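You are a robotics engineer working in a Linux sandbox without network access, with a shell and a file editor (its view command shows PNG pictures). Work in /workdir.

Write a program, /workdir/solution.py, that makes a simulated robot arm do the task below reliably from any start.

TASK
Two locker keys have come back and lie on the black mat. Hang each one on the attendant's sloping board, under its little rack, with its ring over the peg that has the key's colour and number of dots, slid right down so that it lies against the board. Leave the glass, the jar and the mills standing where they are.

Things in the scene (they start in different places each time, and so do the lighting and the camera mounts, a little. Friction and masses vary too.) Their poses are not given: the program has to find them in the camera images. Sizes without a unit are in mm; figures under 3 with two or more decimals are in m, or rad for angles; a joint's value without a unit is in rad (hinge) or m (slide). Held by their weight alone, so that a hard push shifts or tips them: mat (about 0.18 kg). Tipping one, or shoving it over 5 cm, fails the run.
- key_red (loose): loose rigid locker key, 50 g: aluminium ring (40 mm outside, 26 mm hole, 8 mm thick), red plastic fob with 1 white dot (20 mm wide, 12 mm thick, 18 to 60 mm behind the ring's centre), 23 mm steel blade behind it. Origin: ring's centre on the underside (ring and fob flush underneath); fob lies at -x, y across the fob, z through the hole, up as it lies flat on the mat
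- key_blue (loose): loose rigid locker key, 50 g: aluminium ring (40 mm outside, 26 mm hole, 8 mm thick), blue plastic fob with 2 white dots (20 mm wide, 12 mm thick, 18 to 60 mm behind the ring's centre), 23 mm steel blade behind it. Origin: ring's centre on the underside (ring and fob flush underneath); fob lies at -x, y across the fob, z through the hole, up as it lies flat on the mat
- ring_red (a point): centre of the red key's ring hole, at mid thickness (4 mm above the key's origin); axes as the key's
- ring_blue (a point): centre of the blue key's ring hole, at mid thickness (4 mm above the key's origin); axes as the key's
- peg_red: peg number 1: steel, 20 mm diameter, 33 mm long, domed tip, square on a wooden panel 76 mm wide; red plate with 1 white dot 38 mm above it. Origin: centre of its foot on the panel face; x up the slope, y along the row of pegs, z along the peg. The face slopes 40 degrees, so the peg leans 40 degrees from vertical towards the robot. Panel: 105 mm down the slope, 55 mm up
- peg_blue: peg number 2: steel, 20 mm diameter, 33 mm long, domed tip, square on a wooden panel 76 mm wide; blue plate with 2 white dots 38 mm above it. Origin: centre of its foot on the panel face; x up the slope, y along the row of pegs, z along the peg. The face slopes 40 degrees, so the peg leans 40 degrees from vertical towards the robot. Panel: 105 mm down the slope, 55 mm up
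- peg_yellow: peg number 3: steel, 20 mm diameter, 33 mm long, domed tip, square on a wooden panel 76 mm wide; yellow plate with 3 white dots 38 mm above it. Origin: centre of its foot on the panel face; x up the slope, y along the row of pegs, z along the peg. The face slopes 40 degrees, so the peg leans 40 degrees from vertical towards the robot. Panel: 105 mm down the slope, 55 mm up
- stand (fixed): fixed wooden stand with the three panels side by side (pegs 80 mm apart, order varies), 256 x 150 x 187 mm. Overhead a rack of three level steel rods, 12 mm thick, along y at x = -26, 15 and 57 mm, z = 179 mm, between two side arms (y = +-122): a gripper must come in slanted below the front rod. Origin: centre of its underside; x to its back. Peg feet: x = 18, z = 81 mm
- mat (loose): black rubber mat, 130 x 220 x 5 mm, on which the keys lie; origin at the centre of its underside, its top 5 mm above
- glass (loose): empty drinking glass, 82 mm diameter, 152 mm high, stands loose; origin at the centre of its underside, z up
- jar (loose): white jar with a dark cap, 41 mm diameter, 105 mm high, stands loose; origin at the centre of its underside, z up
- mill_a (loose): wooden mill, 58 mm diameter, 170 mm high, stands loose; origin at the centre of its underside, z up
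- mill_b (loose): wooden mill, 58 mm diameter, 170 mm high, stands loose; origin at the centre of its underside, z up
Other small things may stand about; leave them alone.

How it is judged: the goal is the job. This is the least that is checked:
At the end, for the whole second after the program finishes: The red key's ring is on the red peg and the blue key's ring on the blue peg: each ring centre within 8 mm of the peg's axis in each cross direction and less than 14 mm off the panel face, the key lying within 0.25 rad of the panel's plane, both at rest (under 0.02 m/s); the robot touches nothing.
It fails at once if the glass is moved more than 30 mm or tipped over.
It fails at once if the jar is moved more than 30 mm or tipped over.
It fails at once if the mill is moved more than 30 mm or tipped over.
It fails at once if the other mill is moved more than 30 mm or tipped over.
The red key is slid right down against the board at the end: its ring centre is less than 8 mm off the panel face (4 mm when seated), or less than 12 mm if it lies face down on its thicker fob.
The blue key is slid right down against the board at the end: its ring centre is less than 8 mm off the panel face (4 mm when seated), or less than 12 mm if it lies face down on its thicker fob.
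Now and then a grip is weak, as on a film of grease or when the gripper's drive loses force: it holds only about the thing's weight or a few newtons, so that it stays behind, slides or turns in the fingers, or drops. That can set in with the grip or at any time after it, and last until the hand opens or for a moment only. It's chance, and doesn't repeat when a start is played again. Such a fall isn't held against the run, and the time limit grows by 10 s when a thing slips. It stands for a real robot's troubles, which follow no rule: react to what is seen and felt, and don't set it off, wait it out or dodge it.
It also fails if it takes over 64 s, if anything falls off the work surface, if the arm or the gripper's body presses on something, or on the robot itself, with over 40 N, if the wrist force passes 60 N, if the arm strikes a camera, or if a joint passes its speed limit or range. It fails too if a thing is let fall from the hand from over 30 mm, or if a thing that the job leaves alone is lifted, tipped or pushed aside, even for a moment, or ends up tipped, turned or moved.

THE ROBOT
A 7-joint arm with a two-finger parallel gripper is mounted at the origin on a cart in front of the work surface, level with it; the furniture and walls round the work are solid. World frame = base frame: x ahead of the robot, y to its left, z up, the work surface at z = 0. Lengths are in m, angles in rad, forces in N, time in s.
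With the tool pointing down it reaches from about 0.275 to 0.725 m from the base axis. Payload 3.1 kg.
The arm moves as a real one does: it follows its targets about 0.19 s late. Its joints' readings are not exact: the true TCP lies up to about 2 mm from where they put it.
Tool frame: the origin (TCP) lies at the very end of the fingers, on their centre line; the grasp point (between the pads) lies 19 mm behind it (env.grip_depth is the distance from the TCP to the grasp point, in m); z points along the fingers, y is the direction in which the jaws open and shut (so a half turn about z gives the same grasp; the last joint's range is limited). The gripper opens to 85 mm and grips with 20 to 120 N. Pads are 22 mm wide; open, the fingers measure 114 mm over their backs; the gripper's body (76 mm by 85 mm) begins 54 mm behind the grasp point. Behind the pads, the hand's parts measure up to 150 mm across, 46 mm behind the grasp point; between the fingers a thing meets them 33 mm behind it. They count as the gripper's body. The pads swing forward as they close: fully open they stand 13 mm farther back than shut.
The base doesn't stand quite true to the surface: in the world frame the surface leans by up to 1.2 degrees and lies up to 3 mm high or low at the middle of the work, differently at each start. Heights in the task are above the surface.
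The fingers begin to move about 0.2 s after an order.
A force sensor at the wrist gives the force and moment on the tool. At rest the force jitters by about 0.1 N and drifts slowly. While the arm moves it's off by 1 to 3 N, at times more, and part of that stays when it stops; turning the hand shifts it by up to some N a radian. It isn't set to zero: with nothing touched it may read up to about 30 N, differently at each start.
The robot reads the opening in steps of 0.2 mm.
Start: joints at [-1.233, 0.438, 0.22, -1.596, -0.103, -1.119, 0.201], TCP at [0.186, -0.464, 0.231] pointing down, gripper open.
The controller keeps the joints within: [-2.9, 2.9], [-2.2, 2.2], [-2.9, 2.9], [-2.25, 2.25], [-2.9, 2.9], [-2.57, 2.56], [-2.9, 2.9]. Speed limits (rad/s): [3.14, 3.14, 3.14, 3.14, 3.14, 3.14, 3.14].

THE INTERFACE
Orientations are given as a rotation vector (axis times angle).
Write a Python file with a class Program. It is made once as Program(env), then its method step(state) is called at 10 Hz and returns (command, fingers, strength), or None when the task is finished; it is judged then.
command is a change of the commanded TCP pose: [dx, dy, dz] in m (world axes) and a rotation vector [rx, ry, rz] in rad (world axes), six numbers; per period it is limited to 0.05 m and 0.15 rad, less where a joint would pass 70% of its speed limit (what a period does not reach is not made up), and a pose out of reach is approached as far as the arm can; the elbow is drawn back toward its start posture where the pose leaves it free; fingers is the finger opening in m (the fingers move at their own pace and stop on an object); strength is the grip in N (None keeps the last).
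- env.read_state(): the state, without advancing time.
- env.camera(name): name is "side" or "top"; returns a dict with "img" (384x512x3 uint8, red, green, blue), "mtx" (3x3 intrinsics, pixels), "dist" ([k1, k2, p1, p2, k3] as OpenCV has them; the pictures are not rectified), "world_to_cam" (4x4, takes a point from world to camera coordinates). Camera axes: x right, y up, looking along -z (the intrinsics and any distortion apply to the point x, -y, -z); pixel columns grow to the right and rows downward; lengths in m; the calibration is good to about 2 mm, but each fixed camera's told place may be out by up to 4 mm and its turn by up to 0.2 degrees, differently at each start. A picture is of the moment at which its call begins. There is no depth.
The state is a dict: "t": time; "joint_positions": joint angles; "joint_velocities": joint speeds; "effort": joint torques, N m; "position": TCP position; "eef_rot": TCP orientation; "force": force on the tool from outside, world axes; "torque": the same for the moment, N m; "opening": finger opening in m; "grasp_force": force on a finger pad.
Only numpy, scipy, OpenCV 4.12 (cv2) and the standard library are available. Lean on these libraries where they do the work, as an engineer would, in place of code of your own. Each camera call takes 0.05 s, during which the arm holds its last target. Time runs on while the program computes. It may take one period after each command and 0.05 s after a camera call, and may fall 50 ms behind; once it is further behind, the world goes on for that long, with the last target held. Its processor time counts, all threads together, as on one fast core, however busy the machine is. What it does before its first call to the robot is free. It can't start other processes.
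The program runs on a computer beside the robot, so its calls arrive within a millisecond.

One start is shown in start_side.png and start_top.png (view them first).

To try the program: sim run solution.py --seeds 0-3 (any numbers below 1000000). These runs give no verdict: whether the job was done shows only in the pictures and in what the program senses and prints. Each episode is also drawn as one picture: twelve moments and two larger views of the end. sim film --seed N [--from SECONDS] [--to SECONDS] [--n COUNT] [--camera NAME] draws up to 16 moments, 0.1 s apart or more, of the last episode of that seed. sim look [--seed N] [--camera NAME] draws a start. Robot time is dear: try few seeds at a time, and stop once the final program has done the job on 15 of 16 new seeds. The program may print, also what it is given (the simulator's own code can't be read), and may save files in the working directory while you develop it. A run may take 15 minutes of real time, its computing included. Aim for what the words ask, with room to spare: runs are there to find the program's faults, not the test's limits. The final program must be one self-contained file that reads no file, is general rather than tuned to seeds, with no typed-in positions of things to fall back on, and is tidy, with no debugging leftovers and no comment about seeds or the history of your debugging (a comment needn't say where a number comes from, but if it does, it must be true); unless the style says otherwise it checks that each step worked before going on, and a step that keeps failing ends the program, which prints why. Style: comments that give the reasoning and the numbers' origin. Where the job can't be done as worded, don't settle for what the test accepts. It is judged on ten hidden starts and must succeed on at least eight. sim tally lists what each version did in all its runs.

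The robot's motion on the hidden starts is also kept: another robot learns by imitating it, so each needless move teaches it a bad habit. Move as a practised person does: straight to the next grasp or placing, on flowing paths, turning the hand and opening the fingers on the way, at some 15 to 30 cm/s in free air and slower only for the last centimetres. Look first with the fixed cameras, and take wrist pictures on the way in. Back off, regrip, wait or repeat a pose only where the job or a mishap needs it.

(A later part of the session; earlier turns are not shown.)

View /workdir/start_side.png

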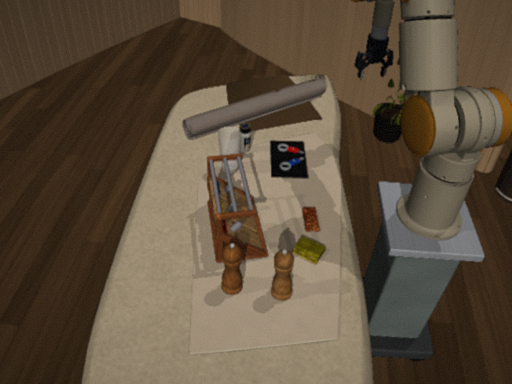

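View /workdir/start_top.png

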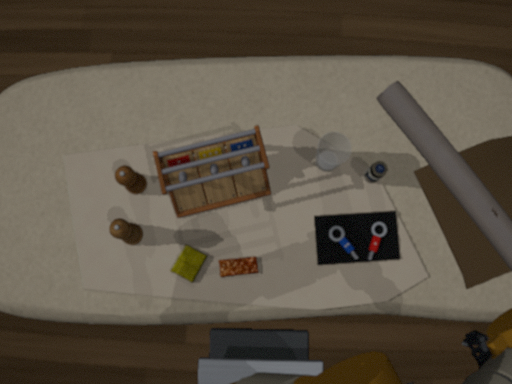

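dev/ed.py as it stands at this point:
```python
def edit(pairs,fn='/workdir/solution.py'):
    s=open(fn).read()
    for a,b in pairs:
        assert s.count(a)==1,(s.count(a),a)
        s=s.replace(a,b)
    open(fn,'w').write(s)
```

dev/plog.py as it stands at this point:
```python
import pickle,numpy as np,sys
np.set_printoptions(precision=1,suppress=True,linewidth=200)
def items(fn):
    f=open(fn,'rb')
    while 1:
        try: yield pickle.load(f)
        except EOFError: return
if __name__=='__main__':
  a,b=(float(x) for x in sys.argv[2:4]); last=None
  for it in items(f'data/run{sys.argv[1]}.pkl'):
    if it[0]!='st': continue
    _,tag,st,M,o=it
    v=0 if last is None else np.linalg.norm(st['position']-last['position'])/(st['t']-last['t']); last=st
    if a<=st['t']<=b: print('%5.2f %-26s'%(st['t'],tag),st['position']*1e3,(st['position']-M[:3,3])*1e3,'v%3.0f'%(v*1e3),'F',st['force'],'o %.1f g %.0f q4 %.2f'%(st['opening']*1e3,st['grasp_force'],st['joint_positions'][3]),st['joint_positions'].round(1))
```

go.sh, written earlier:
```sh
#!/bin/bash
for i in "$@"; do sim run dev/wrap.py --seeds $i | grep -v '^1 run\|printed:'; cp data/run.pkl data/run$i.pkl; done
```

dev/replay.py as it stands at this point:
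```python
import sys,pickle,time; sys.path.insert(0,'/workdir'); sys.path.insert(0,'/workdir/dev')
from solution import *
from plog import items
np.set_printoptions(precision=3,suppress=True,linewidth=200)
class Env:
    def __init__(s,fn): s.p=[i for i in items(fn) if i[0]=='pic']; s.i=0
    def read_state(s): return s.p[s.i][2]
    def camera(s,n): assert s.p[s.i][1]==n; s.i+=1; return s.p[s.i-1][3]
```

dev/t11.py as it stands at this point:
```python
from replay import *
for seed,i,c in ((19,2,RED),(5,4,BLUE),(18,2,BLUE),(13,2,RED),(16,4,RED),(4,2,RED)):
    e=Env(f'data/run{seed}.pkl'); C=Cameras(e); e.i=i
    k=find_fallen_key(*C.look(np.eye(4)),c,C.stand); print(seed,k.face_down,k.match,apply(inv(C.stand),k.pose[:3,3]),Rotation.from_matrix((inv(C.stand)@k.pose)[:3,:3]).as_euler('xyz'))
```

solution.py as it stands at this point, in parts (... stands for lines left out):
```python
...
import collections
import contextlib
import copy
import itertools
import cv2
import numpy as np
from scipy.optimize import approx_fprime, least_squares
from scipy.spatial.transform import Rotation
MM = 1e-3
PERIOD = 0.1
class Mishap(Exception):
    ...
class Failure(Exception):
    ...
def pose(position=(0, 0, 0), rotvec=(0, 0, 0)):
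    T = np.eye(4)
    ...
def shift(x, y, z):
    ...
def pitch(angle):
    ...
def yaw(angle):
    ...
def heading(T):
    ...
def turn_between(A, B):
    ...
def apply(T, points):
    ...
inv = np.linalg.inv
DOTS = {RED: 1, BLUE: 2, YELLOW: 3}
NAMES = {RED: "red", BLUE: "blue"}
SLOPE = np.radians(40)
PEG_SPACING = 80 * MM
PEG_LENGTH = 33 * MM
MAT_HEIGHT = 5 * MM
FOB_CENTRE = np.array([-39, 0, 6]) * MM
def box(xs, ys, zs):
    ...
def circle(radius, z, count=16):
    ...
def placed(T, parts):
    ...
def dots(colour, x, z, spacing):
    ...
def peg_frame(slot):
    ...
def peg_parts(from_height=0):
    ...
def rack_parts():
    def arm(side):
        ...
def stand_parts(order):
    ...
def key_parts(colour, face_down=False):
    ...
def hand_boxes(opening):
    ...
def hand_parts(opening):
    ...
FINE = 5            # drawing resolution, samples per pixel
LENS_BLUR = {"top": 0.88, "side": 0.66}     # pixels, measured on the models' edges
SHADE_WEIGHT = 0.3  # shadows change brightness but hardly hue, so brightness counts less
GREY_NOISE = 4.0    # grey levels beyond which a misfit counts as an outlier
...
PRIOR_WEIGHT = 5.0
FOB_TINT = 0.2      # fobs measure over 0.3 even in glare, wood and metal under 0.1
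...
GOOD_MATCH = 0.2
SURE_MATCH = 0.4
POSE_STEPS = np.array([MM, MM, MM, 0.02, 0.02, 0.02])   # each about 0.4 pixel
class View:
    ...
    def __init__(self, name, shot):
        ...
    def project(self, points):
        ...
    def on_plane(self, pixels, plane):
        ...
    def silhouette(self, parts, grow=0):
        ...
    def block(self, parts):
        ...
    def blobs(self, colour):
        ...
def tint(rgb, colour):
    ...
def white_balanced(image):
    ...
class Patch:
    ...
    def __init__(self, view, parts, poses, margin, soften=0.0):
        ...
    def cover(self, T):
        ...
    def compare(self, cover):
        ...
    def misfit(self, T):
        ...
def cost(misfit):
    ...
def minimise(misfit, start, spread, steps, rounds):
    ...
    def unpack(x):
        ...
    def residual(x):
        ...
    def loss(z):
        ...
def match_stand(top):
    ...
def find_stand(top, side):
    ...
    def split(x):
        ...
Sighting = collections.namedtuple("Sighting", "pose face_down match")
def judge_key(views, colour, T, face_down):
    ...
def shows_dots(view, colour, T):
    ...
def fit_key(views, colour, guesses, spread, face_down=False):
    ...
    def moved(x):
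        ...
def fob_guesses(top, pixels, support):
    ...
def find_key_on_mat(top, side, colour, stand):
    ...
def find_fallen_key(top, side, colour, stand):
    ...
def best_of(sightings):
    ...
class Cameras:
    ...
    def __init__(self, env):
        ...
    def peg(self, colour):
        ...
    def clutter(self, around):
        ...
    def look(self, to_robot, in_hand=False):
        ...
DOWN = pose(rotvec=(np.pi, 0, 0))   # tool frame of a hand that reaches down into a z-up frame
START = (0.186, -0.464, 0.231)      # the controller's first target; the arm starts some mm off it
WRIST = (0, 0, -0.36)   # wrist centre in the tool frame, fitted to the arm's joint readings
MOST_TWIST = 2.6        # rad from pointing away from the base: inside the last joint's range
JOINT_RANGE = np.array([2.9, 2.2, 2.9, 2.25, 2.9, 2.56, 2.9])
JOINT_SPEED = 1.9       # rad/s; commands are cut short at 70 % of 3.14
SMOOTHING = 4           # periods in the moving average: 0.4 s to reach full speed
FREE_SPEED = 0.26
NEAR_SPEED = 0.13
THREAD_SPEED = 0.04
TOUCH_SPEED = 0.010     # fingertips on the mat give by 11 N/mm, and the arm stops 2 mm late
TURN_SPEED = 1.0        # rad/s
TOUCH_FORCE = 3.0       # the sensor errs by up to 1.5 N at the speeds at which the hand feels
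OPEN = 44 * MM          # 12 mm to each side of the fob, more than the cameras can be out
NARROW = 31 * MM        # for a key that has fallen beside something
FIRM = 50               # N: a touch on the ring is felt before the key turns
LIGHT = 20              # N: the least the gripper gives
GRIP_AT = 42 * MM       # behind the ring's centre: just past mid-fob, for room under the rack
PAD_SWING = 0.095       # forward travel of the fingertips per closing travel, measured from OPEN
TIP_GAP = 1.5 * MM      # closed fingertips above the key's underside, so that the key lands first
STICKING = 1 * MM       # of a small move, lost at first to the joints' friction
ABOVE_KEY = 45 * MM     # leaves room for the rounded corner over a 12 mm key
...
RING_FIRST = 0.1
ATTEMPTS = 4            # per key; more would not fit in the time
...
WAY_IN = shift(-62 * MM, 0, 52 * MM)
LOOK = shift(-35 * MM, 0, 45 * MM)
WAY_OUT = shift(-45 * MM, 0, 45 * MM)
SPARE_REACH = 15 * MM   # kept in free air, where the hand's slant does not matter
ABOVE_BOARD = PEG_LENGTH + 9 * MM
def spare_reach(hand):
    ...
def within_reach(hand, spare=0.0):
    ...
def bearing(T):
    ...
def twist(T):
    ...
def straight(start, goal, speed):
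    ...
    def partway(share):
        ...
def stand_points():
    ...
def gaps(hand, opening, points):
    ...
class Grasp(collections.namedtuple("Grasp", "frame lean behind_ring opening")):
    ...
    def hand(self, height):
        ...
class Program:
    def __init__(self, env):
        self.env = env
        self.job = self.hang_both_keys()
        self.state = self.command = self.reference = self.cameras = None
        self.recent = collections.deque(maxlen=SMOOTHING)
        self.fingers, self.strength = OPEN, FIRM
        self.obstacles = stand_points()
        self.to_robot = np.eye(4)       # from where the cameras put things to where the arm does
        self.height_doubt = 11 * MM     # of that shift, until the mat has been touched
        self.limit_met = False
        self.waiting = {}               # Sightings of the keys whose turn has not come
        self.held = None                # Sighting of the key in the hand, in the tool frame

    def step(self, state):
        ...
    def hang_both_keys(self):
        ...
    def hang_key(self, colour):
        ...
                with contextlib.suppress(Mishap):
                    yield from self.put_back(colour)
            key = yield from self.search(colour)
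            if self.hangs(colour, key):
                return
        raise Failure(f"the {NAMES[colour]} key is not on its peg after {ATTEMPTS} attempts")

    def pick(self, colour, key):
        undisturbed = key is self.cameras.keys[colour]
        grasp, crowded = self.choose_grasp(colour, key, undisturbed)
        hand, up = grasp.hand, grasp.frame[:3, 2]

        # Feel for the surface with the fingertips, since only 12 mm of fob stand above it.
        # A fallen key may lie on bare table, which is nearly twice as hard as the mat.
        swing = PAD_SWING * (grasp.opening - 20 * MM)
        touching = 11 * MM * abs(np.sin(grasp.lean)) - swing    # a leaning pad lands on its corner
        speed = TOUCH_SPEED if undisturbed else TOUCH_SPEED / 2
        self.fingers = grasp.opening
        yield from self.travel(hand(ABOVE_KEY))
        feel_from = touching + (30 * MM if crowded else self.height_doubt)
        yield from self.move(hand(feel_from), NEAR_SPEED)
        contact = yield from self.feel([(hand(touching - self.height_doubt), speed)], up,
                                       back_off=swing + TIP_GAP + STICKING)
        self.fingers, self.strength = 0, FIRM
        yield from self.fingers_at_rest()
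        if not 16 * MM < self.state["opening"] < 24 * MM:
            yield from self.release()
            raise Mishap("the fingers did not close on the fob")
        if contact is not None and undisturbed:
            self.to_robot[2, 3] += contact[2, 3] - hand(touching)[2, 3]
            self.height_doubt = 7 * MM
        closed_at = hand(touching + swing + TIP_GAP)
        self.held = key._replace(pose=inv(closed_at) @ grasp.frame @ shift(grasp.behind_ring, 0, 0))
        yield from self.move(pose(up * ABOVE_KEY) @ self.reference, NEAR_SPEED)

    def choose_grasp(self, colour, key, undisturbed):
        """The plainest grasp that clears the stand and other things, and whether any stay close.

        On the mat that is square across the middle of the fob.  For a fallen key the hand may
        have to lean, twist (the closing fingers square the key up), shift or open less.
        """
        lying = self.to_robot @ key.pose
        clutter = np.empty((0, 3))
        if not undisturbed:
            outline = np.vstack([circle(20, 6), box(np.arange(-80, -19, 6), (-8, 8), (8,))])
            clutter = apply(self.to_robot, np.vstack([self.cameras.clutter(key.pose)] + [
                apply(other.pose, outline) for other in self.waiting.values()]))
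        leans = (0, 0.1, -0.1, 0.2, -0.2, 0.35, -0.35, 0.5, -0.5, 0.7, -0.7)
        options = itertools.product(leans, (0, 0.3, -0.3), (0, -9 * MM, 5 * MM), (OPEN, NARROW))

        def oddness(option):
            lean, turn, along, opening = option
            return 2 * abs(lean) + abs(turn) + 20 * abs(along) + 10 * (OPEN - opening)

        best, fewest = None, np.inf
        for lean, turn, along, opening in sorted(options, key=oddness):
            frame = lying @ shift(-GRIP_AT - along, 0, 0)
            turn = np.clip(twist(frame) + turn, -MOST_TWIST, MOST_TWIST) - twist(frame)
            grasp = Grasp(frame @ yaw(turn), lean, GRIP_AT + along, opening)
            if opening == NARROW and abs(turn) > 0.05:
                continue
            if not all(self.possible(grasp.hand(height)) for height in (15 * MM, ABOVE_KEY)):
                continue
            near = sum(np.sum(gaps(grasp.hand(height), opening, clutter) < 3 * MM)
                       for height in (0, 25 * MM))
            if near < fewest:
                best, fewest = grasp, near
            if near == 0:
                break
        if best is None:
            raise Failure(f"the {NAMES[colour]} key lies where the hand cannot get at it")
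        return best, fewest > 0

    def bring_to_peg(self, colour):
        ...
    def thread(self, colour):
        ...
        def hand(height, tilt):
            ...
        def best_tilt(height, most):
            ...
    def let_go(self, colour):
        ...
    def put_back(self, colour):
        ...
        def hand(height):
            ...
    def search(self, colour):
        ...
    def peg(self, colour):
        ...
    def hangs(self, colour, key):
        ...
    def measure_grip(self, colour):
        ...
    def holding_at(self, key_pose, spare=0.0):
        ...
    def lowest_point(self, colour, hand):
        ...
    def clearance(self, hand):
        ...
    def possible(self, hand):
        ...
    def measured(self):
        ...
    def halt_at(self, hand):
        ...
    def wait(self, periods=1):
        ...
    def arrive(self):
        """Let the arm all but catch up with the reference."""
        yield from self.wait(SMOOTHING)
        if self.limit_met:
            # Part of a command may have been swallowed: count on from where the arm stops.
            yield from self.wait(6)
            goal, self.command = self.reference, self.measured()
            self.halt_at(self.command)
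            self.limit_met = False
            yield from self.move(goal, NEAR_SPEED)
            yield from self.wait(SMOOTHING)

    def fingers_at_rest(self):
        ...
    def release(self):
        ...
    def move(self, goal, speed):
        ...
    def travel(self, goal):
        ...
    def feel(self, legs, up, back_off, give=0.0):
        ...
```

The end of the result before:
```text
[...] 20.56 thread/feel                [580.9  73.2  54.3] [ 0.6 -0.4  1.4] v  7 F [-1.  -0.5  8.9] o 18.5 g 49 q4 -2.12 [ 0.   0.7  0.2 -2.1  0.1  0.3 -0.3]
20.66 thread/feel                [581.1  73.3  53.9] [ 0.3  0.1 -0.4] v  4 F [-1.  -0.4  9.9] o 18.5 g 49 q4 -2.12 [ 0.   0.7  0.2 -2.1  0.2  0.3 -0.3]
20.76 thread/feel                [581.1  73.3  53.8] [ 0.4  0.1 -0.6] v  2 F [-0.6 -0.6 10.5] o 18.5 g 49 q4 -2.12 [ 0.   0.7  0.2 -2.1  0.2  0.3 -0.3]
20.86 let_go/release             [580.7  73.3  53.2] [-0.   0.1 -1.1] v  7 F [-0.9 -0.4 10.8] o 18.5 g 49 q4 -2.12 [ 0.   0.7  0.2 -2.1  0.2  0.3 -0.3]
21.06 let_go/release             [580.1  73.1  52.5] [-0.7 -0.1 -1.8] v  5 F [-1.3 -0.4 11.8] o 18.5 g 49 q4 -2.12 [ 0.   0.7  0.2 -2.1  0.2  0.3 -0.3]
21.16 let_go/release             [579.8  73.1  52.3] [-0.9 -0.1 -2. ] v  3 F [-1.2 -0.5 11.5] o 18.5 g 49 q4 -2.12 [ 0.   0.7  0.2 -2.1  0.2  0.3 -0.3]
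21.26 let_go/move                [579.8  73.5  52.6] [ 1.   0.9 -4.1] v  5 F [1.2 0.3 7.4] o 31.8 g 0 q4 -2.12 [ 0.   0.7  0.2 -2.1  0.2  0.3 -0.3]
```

```bash
cd /workdir && cat > dev/t13.py <<'EOF'
import sys,pickle,glob; sys.path.insert(0,'.')
from solution import *
for fn in sorted(glob.glob('data/run?*.pkl')):
    f=open(fn,'rb'); L=[];P={}
    try:
        while 1:
            r=pickle.load(f)
            if r[0]=='st': L.append(r)
            elif r[1] not in P: P[r[1]]=r[3]
    except EOFError: pass
    class E:
        def camera(s,n): return P[n]
    C=Cameras(E()); out=[]; last=-9
    for i in range(3,len(L)-2):
        s=L[i][2]
        if L[i][1].startswith('pick') and s['opening']>.04 and s['position'][2]<.025 and s['force'][2]-L[i-2][2]['force'][2]>4 and s['t']>last+3:
            last=s['t']
            k=min(C.keys.values(),key=lambda k:np.linalg.norm(apply(k.pose,(-.042,0,0))[:2]-s['position'][:2]))
            g=apply(k.pose,(-.042,0,0))
            if np.linalg.norm(g[:2]-s['position'][:2])>.01: continue
            plane=apply(C.stand,apply(inv(C.stand),g)*(1,1,0)+(0,0,.005))[2]
            v=(L[i-2][2]['position'][2]-L[i-1][2]['position'][2])/.1
            pk=max(l[2]['force'][2] for l in L[i:i+4])-L[i-2][2]['force'][2]
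            out.append(((s['position'][2]-g[2]+C.stand[2,3]+.0023)*1e3,(s['position'][2]-plane+C.stand[2,3]+.0023)*1e3,v*1e3,pk))
    print(fn,np.round(out,1).tolist(), np.round(np.subtract(out[1],out[0])[:2],1) if len(out)>1 else '')
EOF
OPENBLAS_NUM_THREADS=1 python dev/t13.py
```

```text
data/run0.pkl [[4.0, 3.9, 13.5, 20.8], [4.8, 3.9, 12.6, 24.0]] [ 0.9 -0. ]
data/run1.pkl [[-3.3, 1.1, 9.9, 16.9], [-1.2, 1.7, 11.9, 16.3]] [2.1 0.6]
data/run10.pkl [[3.5, 6.3, 10.0, 14.9]] 
data/run103.pkl [[-3.9, 0.0, 9.9, 23.2], [-3.6, 0.2, 14.3, 41.4]] [0.3 0.2]
data/run11.pkl [[-2.7, -3.0, 10.2, 23.3], [-3.1, -3.0, 11.0, 15.4]] [-0.3 -0. ]
data/run12.pkl [] 
data/run13.pkl [[0.1, 1.4, 10.2, 19.6]] 
data/run14.pkl [[1.0, 4.3, 9.9, 17.5], [-0.3, 3.4, 12.5, 24.7]] [-1.3 -0.9]
data/run15.pkl [[-2.1, 0.3, 10.1, 22.5], [-0.6, 0.3, 11.4, 26.7]] [1.6 0. ]
data/run16.pkl [[1.5, 4.0, 5.4, 17.5]] 
data/run17.pkl [[-0.3, 2.6, 9.9, 18.1], [1.9, 2.3, 12.0, 16.3]] [ 2.2 -0.2]
data/run18.pkl [[1.0, 5.1, 10.2, 23.8]] 
data/run19.pkl [[0.2, 4.3, 10.0, 28.9]] 
data/run2.pkl [[3.2, 1.1, 10.7, 25.2], [4.1, 0.9, 11.8, 22.6]] [ 1.  -0.2]
data/run3.pkl [[-3.3, -1.5, 10.1, 15.1], [-4.3, -1.4, 10.8, 20.2]] [-1.   0.1]
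data/run4.pkl [[0.6, 4.1, 10.0, 13.3], [0.9, 4.3, 10.6, 22.5]] [0.4 0.2]
data/run5.pkl [[-2.3, 1.9, 10.1, 19.2], [-0.4, 1.7, 12.1, 15.1]] [ 1.9 -0.1]
data/run6.pkl [[3.0, 3.2, 10.5, 25.0], [3.1, 3.0, 11.0, 24.9]] [ 0.1 -0.1]
data/run7.pkl [[0.5, 4.0, 10.0, 15.1], [1.0, 4.1, 9.9, 20.1]] [0.5 0.2]
data/run8.pkl [[-3.4, 1.5, 10.0, 16.2], [-4.0, 1.8, 11.0, 22.9]] [-0.6  0.3]
data/run9.pkl [[1.2, -0.6, 10.3, 18.8], [-1.1, -1.1, 10.5, 13.2]] [-2.4 -0.5]
```

```bash
cd /workdir && cat > dev/e2.py <<'EOF'
import sys; sys.path.insert(0,'/workdir/dev')
from ed import edit
s=open('/workdir/solution.py').read()
a=s.index("    def pick(self, colour, key):"); b=s.index("    def choose_grasp(")
edit([(s[a:b],'''    def pick(self, colour, key):
        undisturbed = key is self.cameras.keys[colour]
        grasp, crowded = self.choose_grasp(colour, key, undisturbed)
        hand, up = grasp.hand, grasp.frame[:3, 2]
        swing = PAD_SWING * (grasp.opening - 20 * MM)
        touching = 11 * MM * abs(np.sin(grasp.lean)) - swing    # a leaning pad lands on its corner
        closing = touching + swing + TIP_GAP

        if undisturbed and self.mat_point is not None:
            # One touch gives the mat's height under both keys (measured: to within 1 mm).
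            feel_to = closing + (self.mat_point - grasp.frame[:3, 3]) @ up
            feel_from = feel_to + 2 * MM
        else:
            # Feel for the surface with the fingertips, since only 12 mm of fob stand above it.
            feel_to = touching - self.height_doubt
            feel_from = touching + (30 * MM if crowded else self.height_doubt)
        # A fallen key may lie on bare table, which is nearly twice as hard as the mat.
        speed = TOUCH_SPEED if undisturbed else TOUCH_SPEED / 2
        self.fingers = grasp.opening
        yield from self.travel(hand(ABOVE_KEY))
        yield from self.move(hand(feel_from), NEAR_SPEED)
        contact = yield from self.feel([(hand(feel_to), speed)], up,
                                       back_off=closing - touching + STICKING)

        self.fingers, self.strength = 0, FIRM
        yield from self.fingers_at_rest()
        if not 16 * MM < self.state["opening"] < 24 * MM:
            yield from self.release()
            raise Mishap("the fingers did not close on the fob")
        if contact is not None and undisturbed:
            self.mat_point = contact[:3, 3] - up * touching
            self.to_robot[2, 3] += contact[2, 3] - hand(touching)[2, 3]
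            self.height_doubt = 7 * MM
        lying = grasp.frame @ shift(grasp.behind_ring, 0, 0)
        self.held = key._replace(pose=inv(hand(closing)) @ lying)
        yield from self.move(pose(up * ABOVE_KEY) @ self.reference, NEAR_SPEED)

'''),
("""        self.limit_met = False
        self.waiting = {} ""","""        self.mat_point = None           # where the fingertips found the mat's top
        self.limit_met = False
        self.waiting = {} """)])
EOF
python dev/e2.py; awk 'length>100{print NR": "length}' solution.py; dev/go.sh 103; python dev/plog.py 103 13.7 15.8
```

```text
seed 103: ran (23.22 s, 0.62 s of it while the program computed)
  peaks (forces smoothed over 0.04 s; joint_speed as a share of its limit): {'wrist_N': 22.82, 'joint_speed': 0.26}
    4.9 feel left 7.1 shift [ 0.   0.  -1.9]
    7.7 grip [ 3.6  2.9 -0.2] [-0.  0.  0.] m=0.63 cpu 0.05 | ring in peg [-29.3   5.7  46.8] [0.   0.19 0.  ] True
    10.6 feel left 0.4 shift [ 0.8 -2.8 -5.8]
    10.6 grip [1.6 0.1 4.2] [-0.  0.  0.] m=0.67 cpu 0.04 | ring in peg [ 1.3 -0.2  3. ] [-0.   0.1 -0. ] True
    11.9 hangs [-1.5  0.9  1.5] [-0.    0.   -0.01] m=0.69 fd 0
    14.5 feel left None shift [ 0.8 -2.8 -5.8]
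    17.3 grip [ 5.1  2.7 -1.1] [-0.  0.  0.] m=0.70 cpu 0.04 | ring in peg [-28.2   2.7  46.7] [0.   0.23 0.  ] True
    20.2 feel left 0.4 shift [ 1.6 -5.3 -5.8]
    20.2 grip [ 0.1 -0.2  2.7] [-0.  0.  0.] m=0.74 cpu 0.04 | ring in peg [ 0.7 -0.7  1.8] [-0.   0.1 -0. ] True
    21.4 hangs [-2.2  1.4  1.1] [-0.    0.    0.02] m=0.83 fd 0
    min q4 -2.18
seed 103 drawn, picture: /workdir/pics/film_60_103.png
13.72 pick/pick                  [ 473.3 -210.5   49.9] [ 4.5 37.1 18.7] v249 F [ 2.  -1.2  7.7] o 44.1 g 0 q4 -1.61 [-0.2  0.8 -0.1 -1.6  0.2 -0.7  0.2]
13.82 pick/pick                  [ 471.3 -229.7   46.3] [ 2.4 17.8 25.5] v196 F [ 1.5 -1.   6.7] o 44.1 g 0 q4 -1.57 [-0.3  0.9 -0.1 -1.6  0.2 -0.7  0.2]
13.92 pick/pick                  [ 470.4 -241.    39.9] [ 1.4  6.4 27.1] v131 F [ 0.9 -1.   7.1] o 44.1 g 0 q4 -1.54 [-0.3  0.9 -0.1 -1.5  0.2 -0.7  0.3]
14.02 pick/pick                  [ 468.5 -244.7   30.2] [-0.6  2.8 23. ] v106 F [ 0.9 -0.5  6.9] o 44.1 g 0 q4 -1.53 [-0.3  0.9 -0.1 -1.5  0.1 -0.7  0.3]
14.12 pick/pick                  [ 468.4 -245.1   20.4] [-0.7  2.3 16.4] v 98 F [ 1.3 -0.1  6.8] o 44.1 g 0 q4 -1.53 [-0.3  0.9 -0.1 -1.5  0.1 -0.7  0.3]
14.22 pick/pick                  [ 470.9 -246.6   13.7] [ 1.8  0.8 10.2] v 73 F [1.5 0.2 6.9] o 44.1 g 0 q4 -1.53 [-0.3  0.9 -0.1 -1.5  0.1 -0.7  0.3]
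14.32 pick/pick                  [ 471.1 -247.1    8.8] [2.  0.3 5.5] v 50 F [1.4 0.5 7.6] o 44.1 g 0 q4 -1.54 [-0.3  0.9 -0.1 -1.5  0.1 -0.7  0.3]
14.42 pick/pick                  [ 469.9 -247.     5.8] [0.8 0.4 2.5] v 33 F [1.4 0.  7.2] o 44.1 g 0 q4 -1.54 [-0.3  0.9 -0.1 -1.5  0.1 -0.7  0.3]
14.52 pick/pick                  [ 469.6 -247.3    4.2] [0.5 0.1 0.9] v 16 F [ 1.6 -0.3  7.5] o 44.1 g 0 q4 -1.55 [-0.4  0.9 -0.1 -1.5  0.1 -0.7  0.3]
14.62 pick/pick                  [ 468.7 -247.     2.6] [-0.4  0.4 -0.7] v 19 F [ 1.7 -0.3  7.4] o 44.1 g 0 q4 -1.55 [-0.4  0.9 -0.1 -1.6  0.1 -0.7  0.3]
14.72 pick/pick                  [ 467.8 -246.7    1.1] [-1.4  0.7 -2.2] v 18 F [1.6 0.1 7.3] o 44.1 g 0 q4 -1.56 [-0.4  0.9 -0.  -1.6  0.1 -0.7  0.3]
14.82 pick/pick                  [ 467.6 -247.     1.4] [-1.6  0.3 -1.9] v  5 F [-0.3 -1.3  8.8] o 30.8 g 1 q4 -1.56 [-0.4  0.9 -0.  -1.6  0.1 -0.7  0.3]
14.92 pick/pick                  [ 468.6 -247.3    2.6] [-0.5  0.  -0.7] v 16 F [ 1.8 -0.3  6.8] o 18.5 g 49 q4 -1.57 [-0.4  0.9 -0.  -1.6  0.1 -0.7  0.4]
15.02 pick/pick                  [ 469.1 -247.1    3. ] [ 0.   0.3 -3.1] v  7 F [ 1.3 -0.1  6.7] o 18.5 g 49 q4 -1.57 [-0.4  0.9 -0.  -1.6  0.  -0.7  0.4]
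15.12 pick/pick                  [ 469.1 -247.1    3.3] [ 0.1  0.3 -8.5] v  3 F [1.3 0.  6.5] o 18.5 g 49 q4 -1.57 [-0.4  0.9 -0.  -1.6  0.  -0.6  0.4]
15.22 pick/pick                  [ 469.4 -247.4    4.6] [  0.4   0.1 -15.6] v 14 F [ 1.  -0.   6.5] o 18.5 g 49 q4 -1.58 [-0.4  0.9 -0.  -1.6  0.  -0.6  0.4]
15.32 pick/pick                  [ 470.9 -248.     8.4] [  2.1  -0.5 -23. ] v 41 F [ 1.7 -0.1  6.3] o 18.5 g 49 q4 -1.58 [-0.4  0.9 -0.  -1.6  0.  -0.7  0.4]
15.42 bring_to_peg/travel        [ 470.  -247.7   14.9] [  0.6  -6.4 -25.2] v 66 F [ 1.1 -0.2  6.7] o 18.5 g 49 q4 -1.58 [-0.4  0.9 -0.  -1.6  0.  -0.7  0.4]
15.52 bring_to_peg/travel        [ 469.9 -247.8   24.1] [ -0.9 -19.  -22.3] v 92 F [ 1.1 -0.3  7.1] o 18.5 g 49 q4 -1.59 [-0.4  0.9  0.  -1.6  0.  -0.7  0.4]
15.62 bring_to_peg/travel        [ 470.4 -245.8   33.9] [ -2.4 -35.8 -16.3] v100 F [1.3 0.1 7.5] o 18.5 g 49 q4 -1.60 [-0.4  0.8  0.  -1.6  0.  -0.7  0.4]
15.72 bring_to_peg/travel        [ 467.2 -239.9   41.6] [ -8.3 -55.   -9.8] v103 F [ 0.4 -1.4  7.4] o 18.5 g 49 q4 -1.62 [-0.4  0.8  0.  -1.6  0.  -0.7  0.4]
```

```bash
cd /workdir && python - <<'EOF'
import sys; sys.path.insert(0,'/workdir/dev')
from ed import edit
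edit([("feel_from = feel_to + 2 * MM\n","feel_from = feel_to + 4 * MM    # the arm overshoots a fast leg by 2 mm\n")])
EOF
md5sum solution.py; sim run solution.py --seeds 200-203
```

```text
12c747296856f80beedb0de254dbd20a  solution.py
seed 200: ran (22.09 s, 0.59 s of it while the program computed)
  peaks (forces smoothed over 0.04 s; joint_speed as a share of its limit): {'wrist_N': 19.74, 'joint_speed': 0.33}
seed 201: ran (22.77 s, 0.57 s of it while the program computed)
  peaks (forces smoothed over 0.04 s; joint_speed as a share of its limit): {'wrist_N': 25.74, 'joint_speed': 0.27}
seed 202: ran (22.22 s, 0.53 s of it while the program computed)
  peaks (forces smoothed over 0.04 s; joint_speed as a share of its limit): {'wrist_N': 17.68, 'joint_speed': 0.29}
seed 203: ran (22.93 s, 0.63 s of it while the program computed)
  peaks (forces smoothed over 0.04 s; joint_speed as a share of its limit): {'wrist_N': 21.76, 'joint_speed': 0.35}
seed 200 drawn, picture: /workdir/pics/film_64_200.png
seed 201 drawn, picture: /workdir/pics/film_64_201.png
seed 202 drawn, picture: /workdir/pics/film_64_202.png
seed 203 drawn, picture: /workdir/pics/film_64_203.png
4 run
```

```bash
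cd /workdir && cat > dev/ends.py <<'EOF'
import sys,cv2,glob,numpy as np,os
rows=[]
for s in sys.argv[1:]:
    fn=max(glob.glob(f'/workdir/pics/film_*_{s}.png'),key=os.path.getmtime); im=cv2.imread(fn)
    top=im[675+110:675+310,120:460]; side=im[675+130:675+330,790:1010]
    t=cv2.resize(np.hstack([top,side]),None,fx=1.6,fy=1.6,interpolation=cv2.INTER_CUBIC)
    cv2.putText(t,s,(5,22),0,.8,(0,0,255),2); rows.append(t)
while len(rows)%2: rows.append(rows[0]*0)
cv2.imwrite('/workdir/pics/ends.png',np.vstack([np.hstack(rows[i:i+2]) for i in range(0,len(rows),2)]))
EOF
python dev/ends.py 200 201 202 203
```

View /workdir/pics/ends.png

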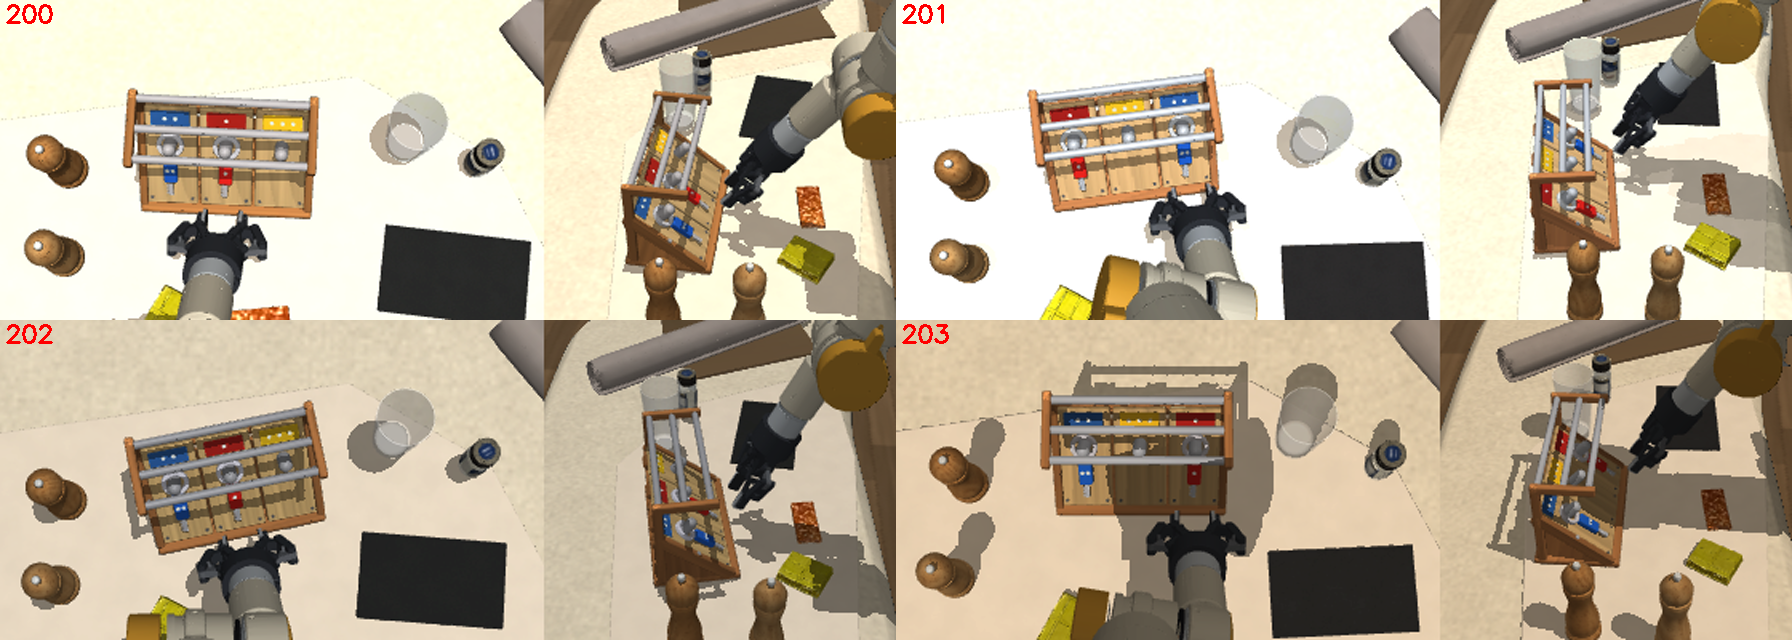

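```bash
cd /workdir && sim run solution.py --seeds 204-209 | grep -v drawn; python dev/ends.py 204 205 206 207 208 209
```

View /workdir/pics/ends.png

```text
seed 204: ran (21.74 s, 0.64 s of it while the program computed)
  peaks (forces smoothed over 0.04 s; joint_speed as a share of its limit): {'wrist_N': 19.56, 'joint_speed': 0.34}
seed 205: ran (22.87 s, 0.57 s of it while the program computed)
  peaks (forces smoothed over 0.04 s; joint_speed as a share of its limit): {'wrist_N': 33.84, 'joint_speed': 0.33}
seed 206: ran (23.42 s, 0.53 s of it while the program computed)
  peaks (forces smoothed over 0.04 s; joint_speed as a share of its limit): {'wrist_N': 15.55, 'joint_speed': 0.32}
seed 207: ran (22.88 s, 0.68 s of it while the program computed)
  peaks (forces smoothed over 0.04 s; joint_speed as a share of its limit): {'wrist_N': 17.16, 'joint_speed': 0.31}
seed 208: ran (22.09 s, 0.59 s of it while the program computed)
  peaks (forces smoothed over 0.04 s; joint_speed as a share of its limit): {'wrist_N': 11.41, 'joint_speed': 0.31}
seed 209: ran (24.06 s, 0.66 s of it while the program computed)
  peaks (forces smoothed over 0.04 s; joint_speed as a share of its limit): {'wrist_N': 24.54, 'joint_speed': 0.4}
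6 run
```

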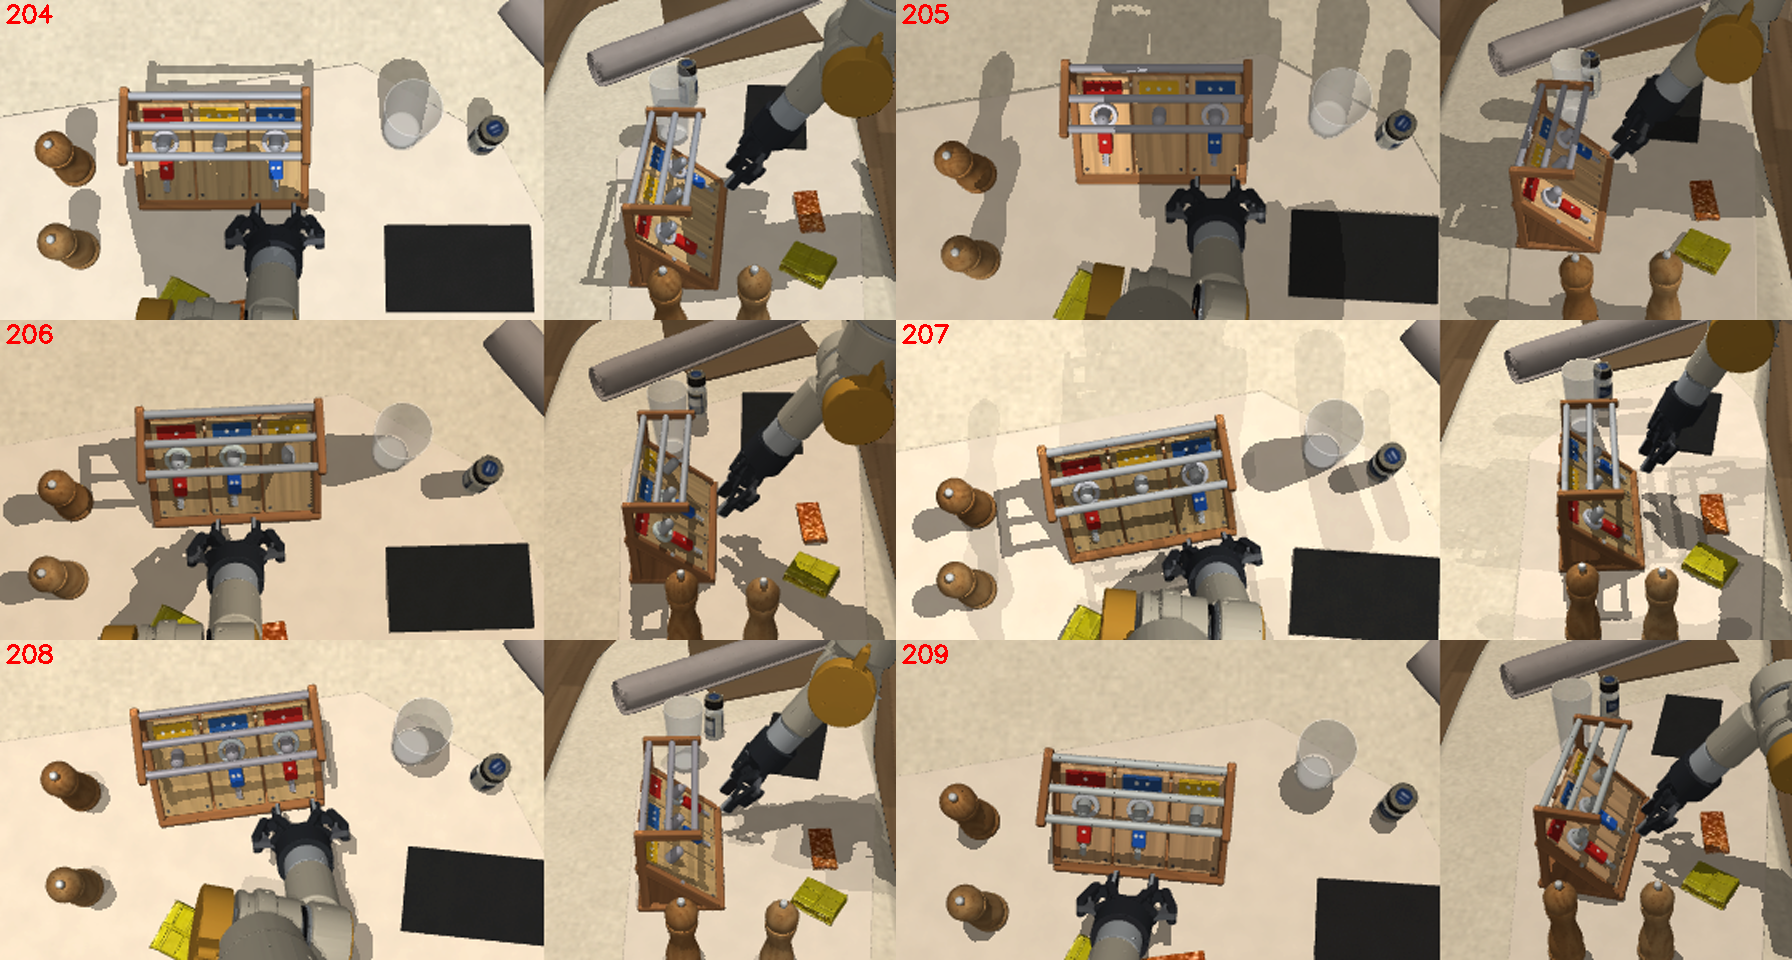

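```bash
cd /workdir && sim run solution.py --seeds 210-215 | grep -v drawn; python dev/ends.py 210 211 212 213 214 215; sim tally | tail -5
```

View /workdir/pics/ends.png

```text
seed 210: ran (22.77 s, 0.57 s of it while the program computed)
  peaks (forces smoothed over 0.04 s; joint_speed as a share of its limit): {'wrist_N': 30.45, 'joint_speed': 0.27}
seed 211: ran (23.0 s, 0.6 s of it while the program computed)
  peaks (forces smoothed over 0.04 s; joint_speed as a share of its limit): {'wrist_N': 27.83, 'joint_speed': 0.35}
seed 212: ran (21.36 s, 0.96 s of it while the program computed)
  peaks (forces smoothed over 0.04 s; joint_speed as a share of its limit): {'wrist_N': 22.81, 'joint_speed': 0.29}
seed 213: ran (23.28 s, 0.58 s of it while the program computed)
  peaks (forces smoothed over 0.04 s; joint_speed as a share of its limit): {'wrist_N': 22.06, 'joint_speed': 0.4}
seed 214: ran (21.92 s, 0.62 s of it while the program computed)
  peaks (forces smoothed over 0.04 s; joint_speed as a share of its limit): {'wrist_N': 15.62, 'joint_speed': 0.3}
seed 215: ran (22.01 s, 0.61 s of it while the program computed)
  peaks (forces smoothed over 0.04 s; joint_speed as a share of its limit): {'wrist_N': 24.09, 'joint_speed': 0.24}
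6 run
version 11, dev/wrap.py: 1 runs, on seeds 13; peak wrist force 20 N, highest fall 26 mm, largest shift of a thing to be left alone 0 mm
version 12, dev/wrap.py: 3 runs, on seeds 16,18-19; peak wrist force 71 N, highest fall 5 mm, largest shift of a thing to be left alone 2 mm
version 13, dev/wrap.py: 6 runs, on seeds 10,18-19,103; peak wrist force 39 N, highest fall 4 mm, largest shift of a thing to be left alone 0 mm
version 14, solution.py: 4 runs, on seeds 100-103; peak wrist force 39 N, highest fall 1 mm, largest shift of a thing to be left alone 0 mm
version 15, solution.py as it stands: 16 runs, on seeds 200-215; peak wrist force 34 N, highest fall 1 mm, largest shift of a thing to be left alone 0 mm
```

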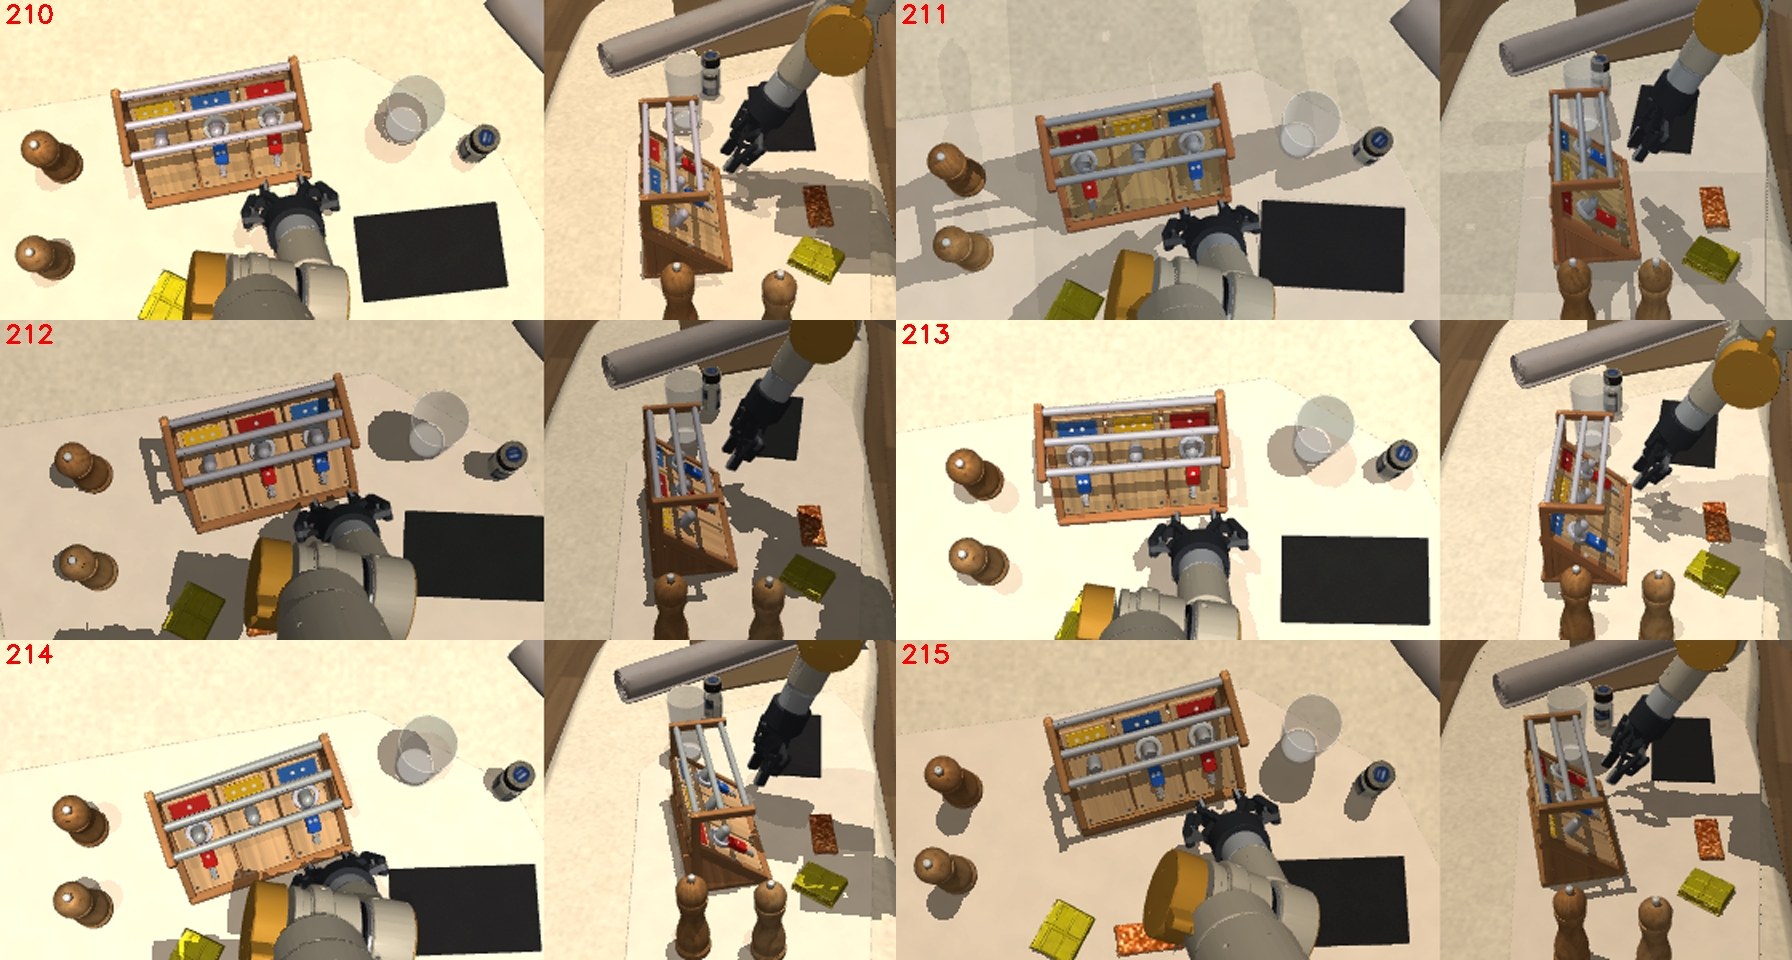

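```bash
cd /workdir && cat > dev/t14.py <<'EOF'
# offline: search -> pick -> put_back on saved pictures of a dropped key, with an ideal arm
import sys,pickle; sys.path.insert(0,'.')
from solution import *
for seed in (13,16,18,19):
    f=open(f'data/run{seed}.pkl','rb'); pics=[]; tag=''; st0=None
    try:
        while 1:
            r=pickle.load(f)
            if r[0]=='st': tag=r[1]; st0=st0 or r[2]
            else: pics.append((tag,)+r[1:])
    except EOFError: pass
    first={p[1]:p for p in pics[:2]}; later=[p for p in pics if p[0].startswith('search')][:2]
    if not later: print(seed,'no search pictures'); continue
    class E:
        cur=first
        def camera(s,n): return s.cur[n][3]
        def read_state(s): return s.cur['top'][2]
    e=E(); P=Program(e); P.cameras=Cameras(e); P.waiting=dict(P.cameras.keys); e.cur={p[1]:p for p in later}
    c=[c for c in reversed(P.cameras.order) if c in NAMES][0]; P.waiting.pop(c); before=dict(P.waiting)
    def job():
        P.halt_at(P.cameras.keys[c].pose@shift(0,0,.08)@DOWN); P.mat_point=P.cameras.keys[c].pose[:3,3]
        k=yield from P.search(c); print(seed,'found',(k.pose[:3,3]*1e3).round(),'face_down',k.face_down,'m %.2f'%k.match,'other unchanged',[P.waiting[o] is before[o] for o in before])
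        yield from P.pick(c,k); yield from P.put_back(c); print('   pick and put_back ran')
    P.job=job(); st=dict(st0)
    while True:
        out=P.step(st)
        if out is None: break
        st=dict(st,position=P.command[:3,3],eef_rot=Rotation.from_matrix(P.command[:3,:3]).as_rotvec(),opening=max(out[1],.0185))
EOF
OPENBLAS_NUM_THREADS=1 python dev/t14.py; md5sum solution.py; grep -n -i 'seed\|debug\|open(\|print(' solution.py
```

```text
13 found [ 511. -212.    7.] face_down False m 0.78 other unchanged [True]
   pick and put_back ran
16 found [ 464. -178.   12.] face_down False m 0.88 other unchanged [True]
   pick and put_back ran
18 found [407. -70.   0.] face_down False m 0.73 other unchanged [True]
   pick and put_back ran
19 found [474. 233.   3.] face_down False m 0.81 other unchanged [True]
   pick and put_back ran
12c747296856f80beedb0de254dbd20a  solution.py
659:            print(f"Giving up: {failure}.")
691:                print(f"{NAMES[colour]} key, attempt {attempt}: {mishap}")
```

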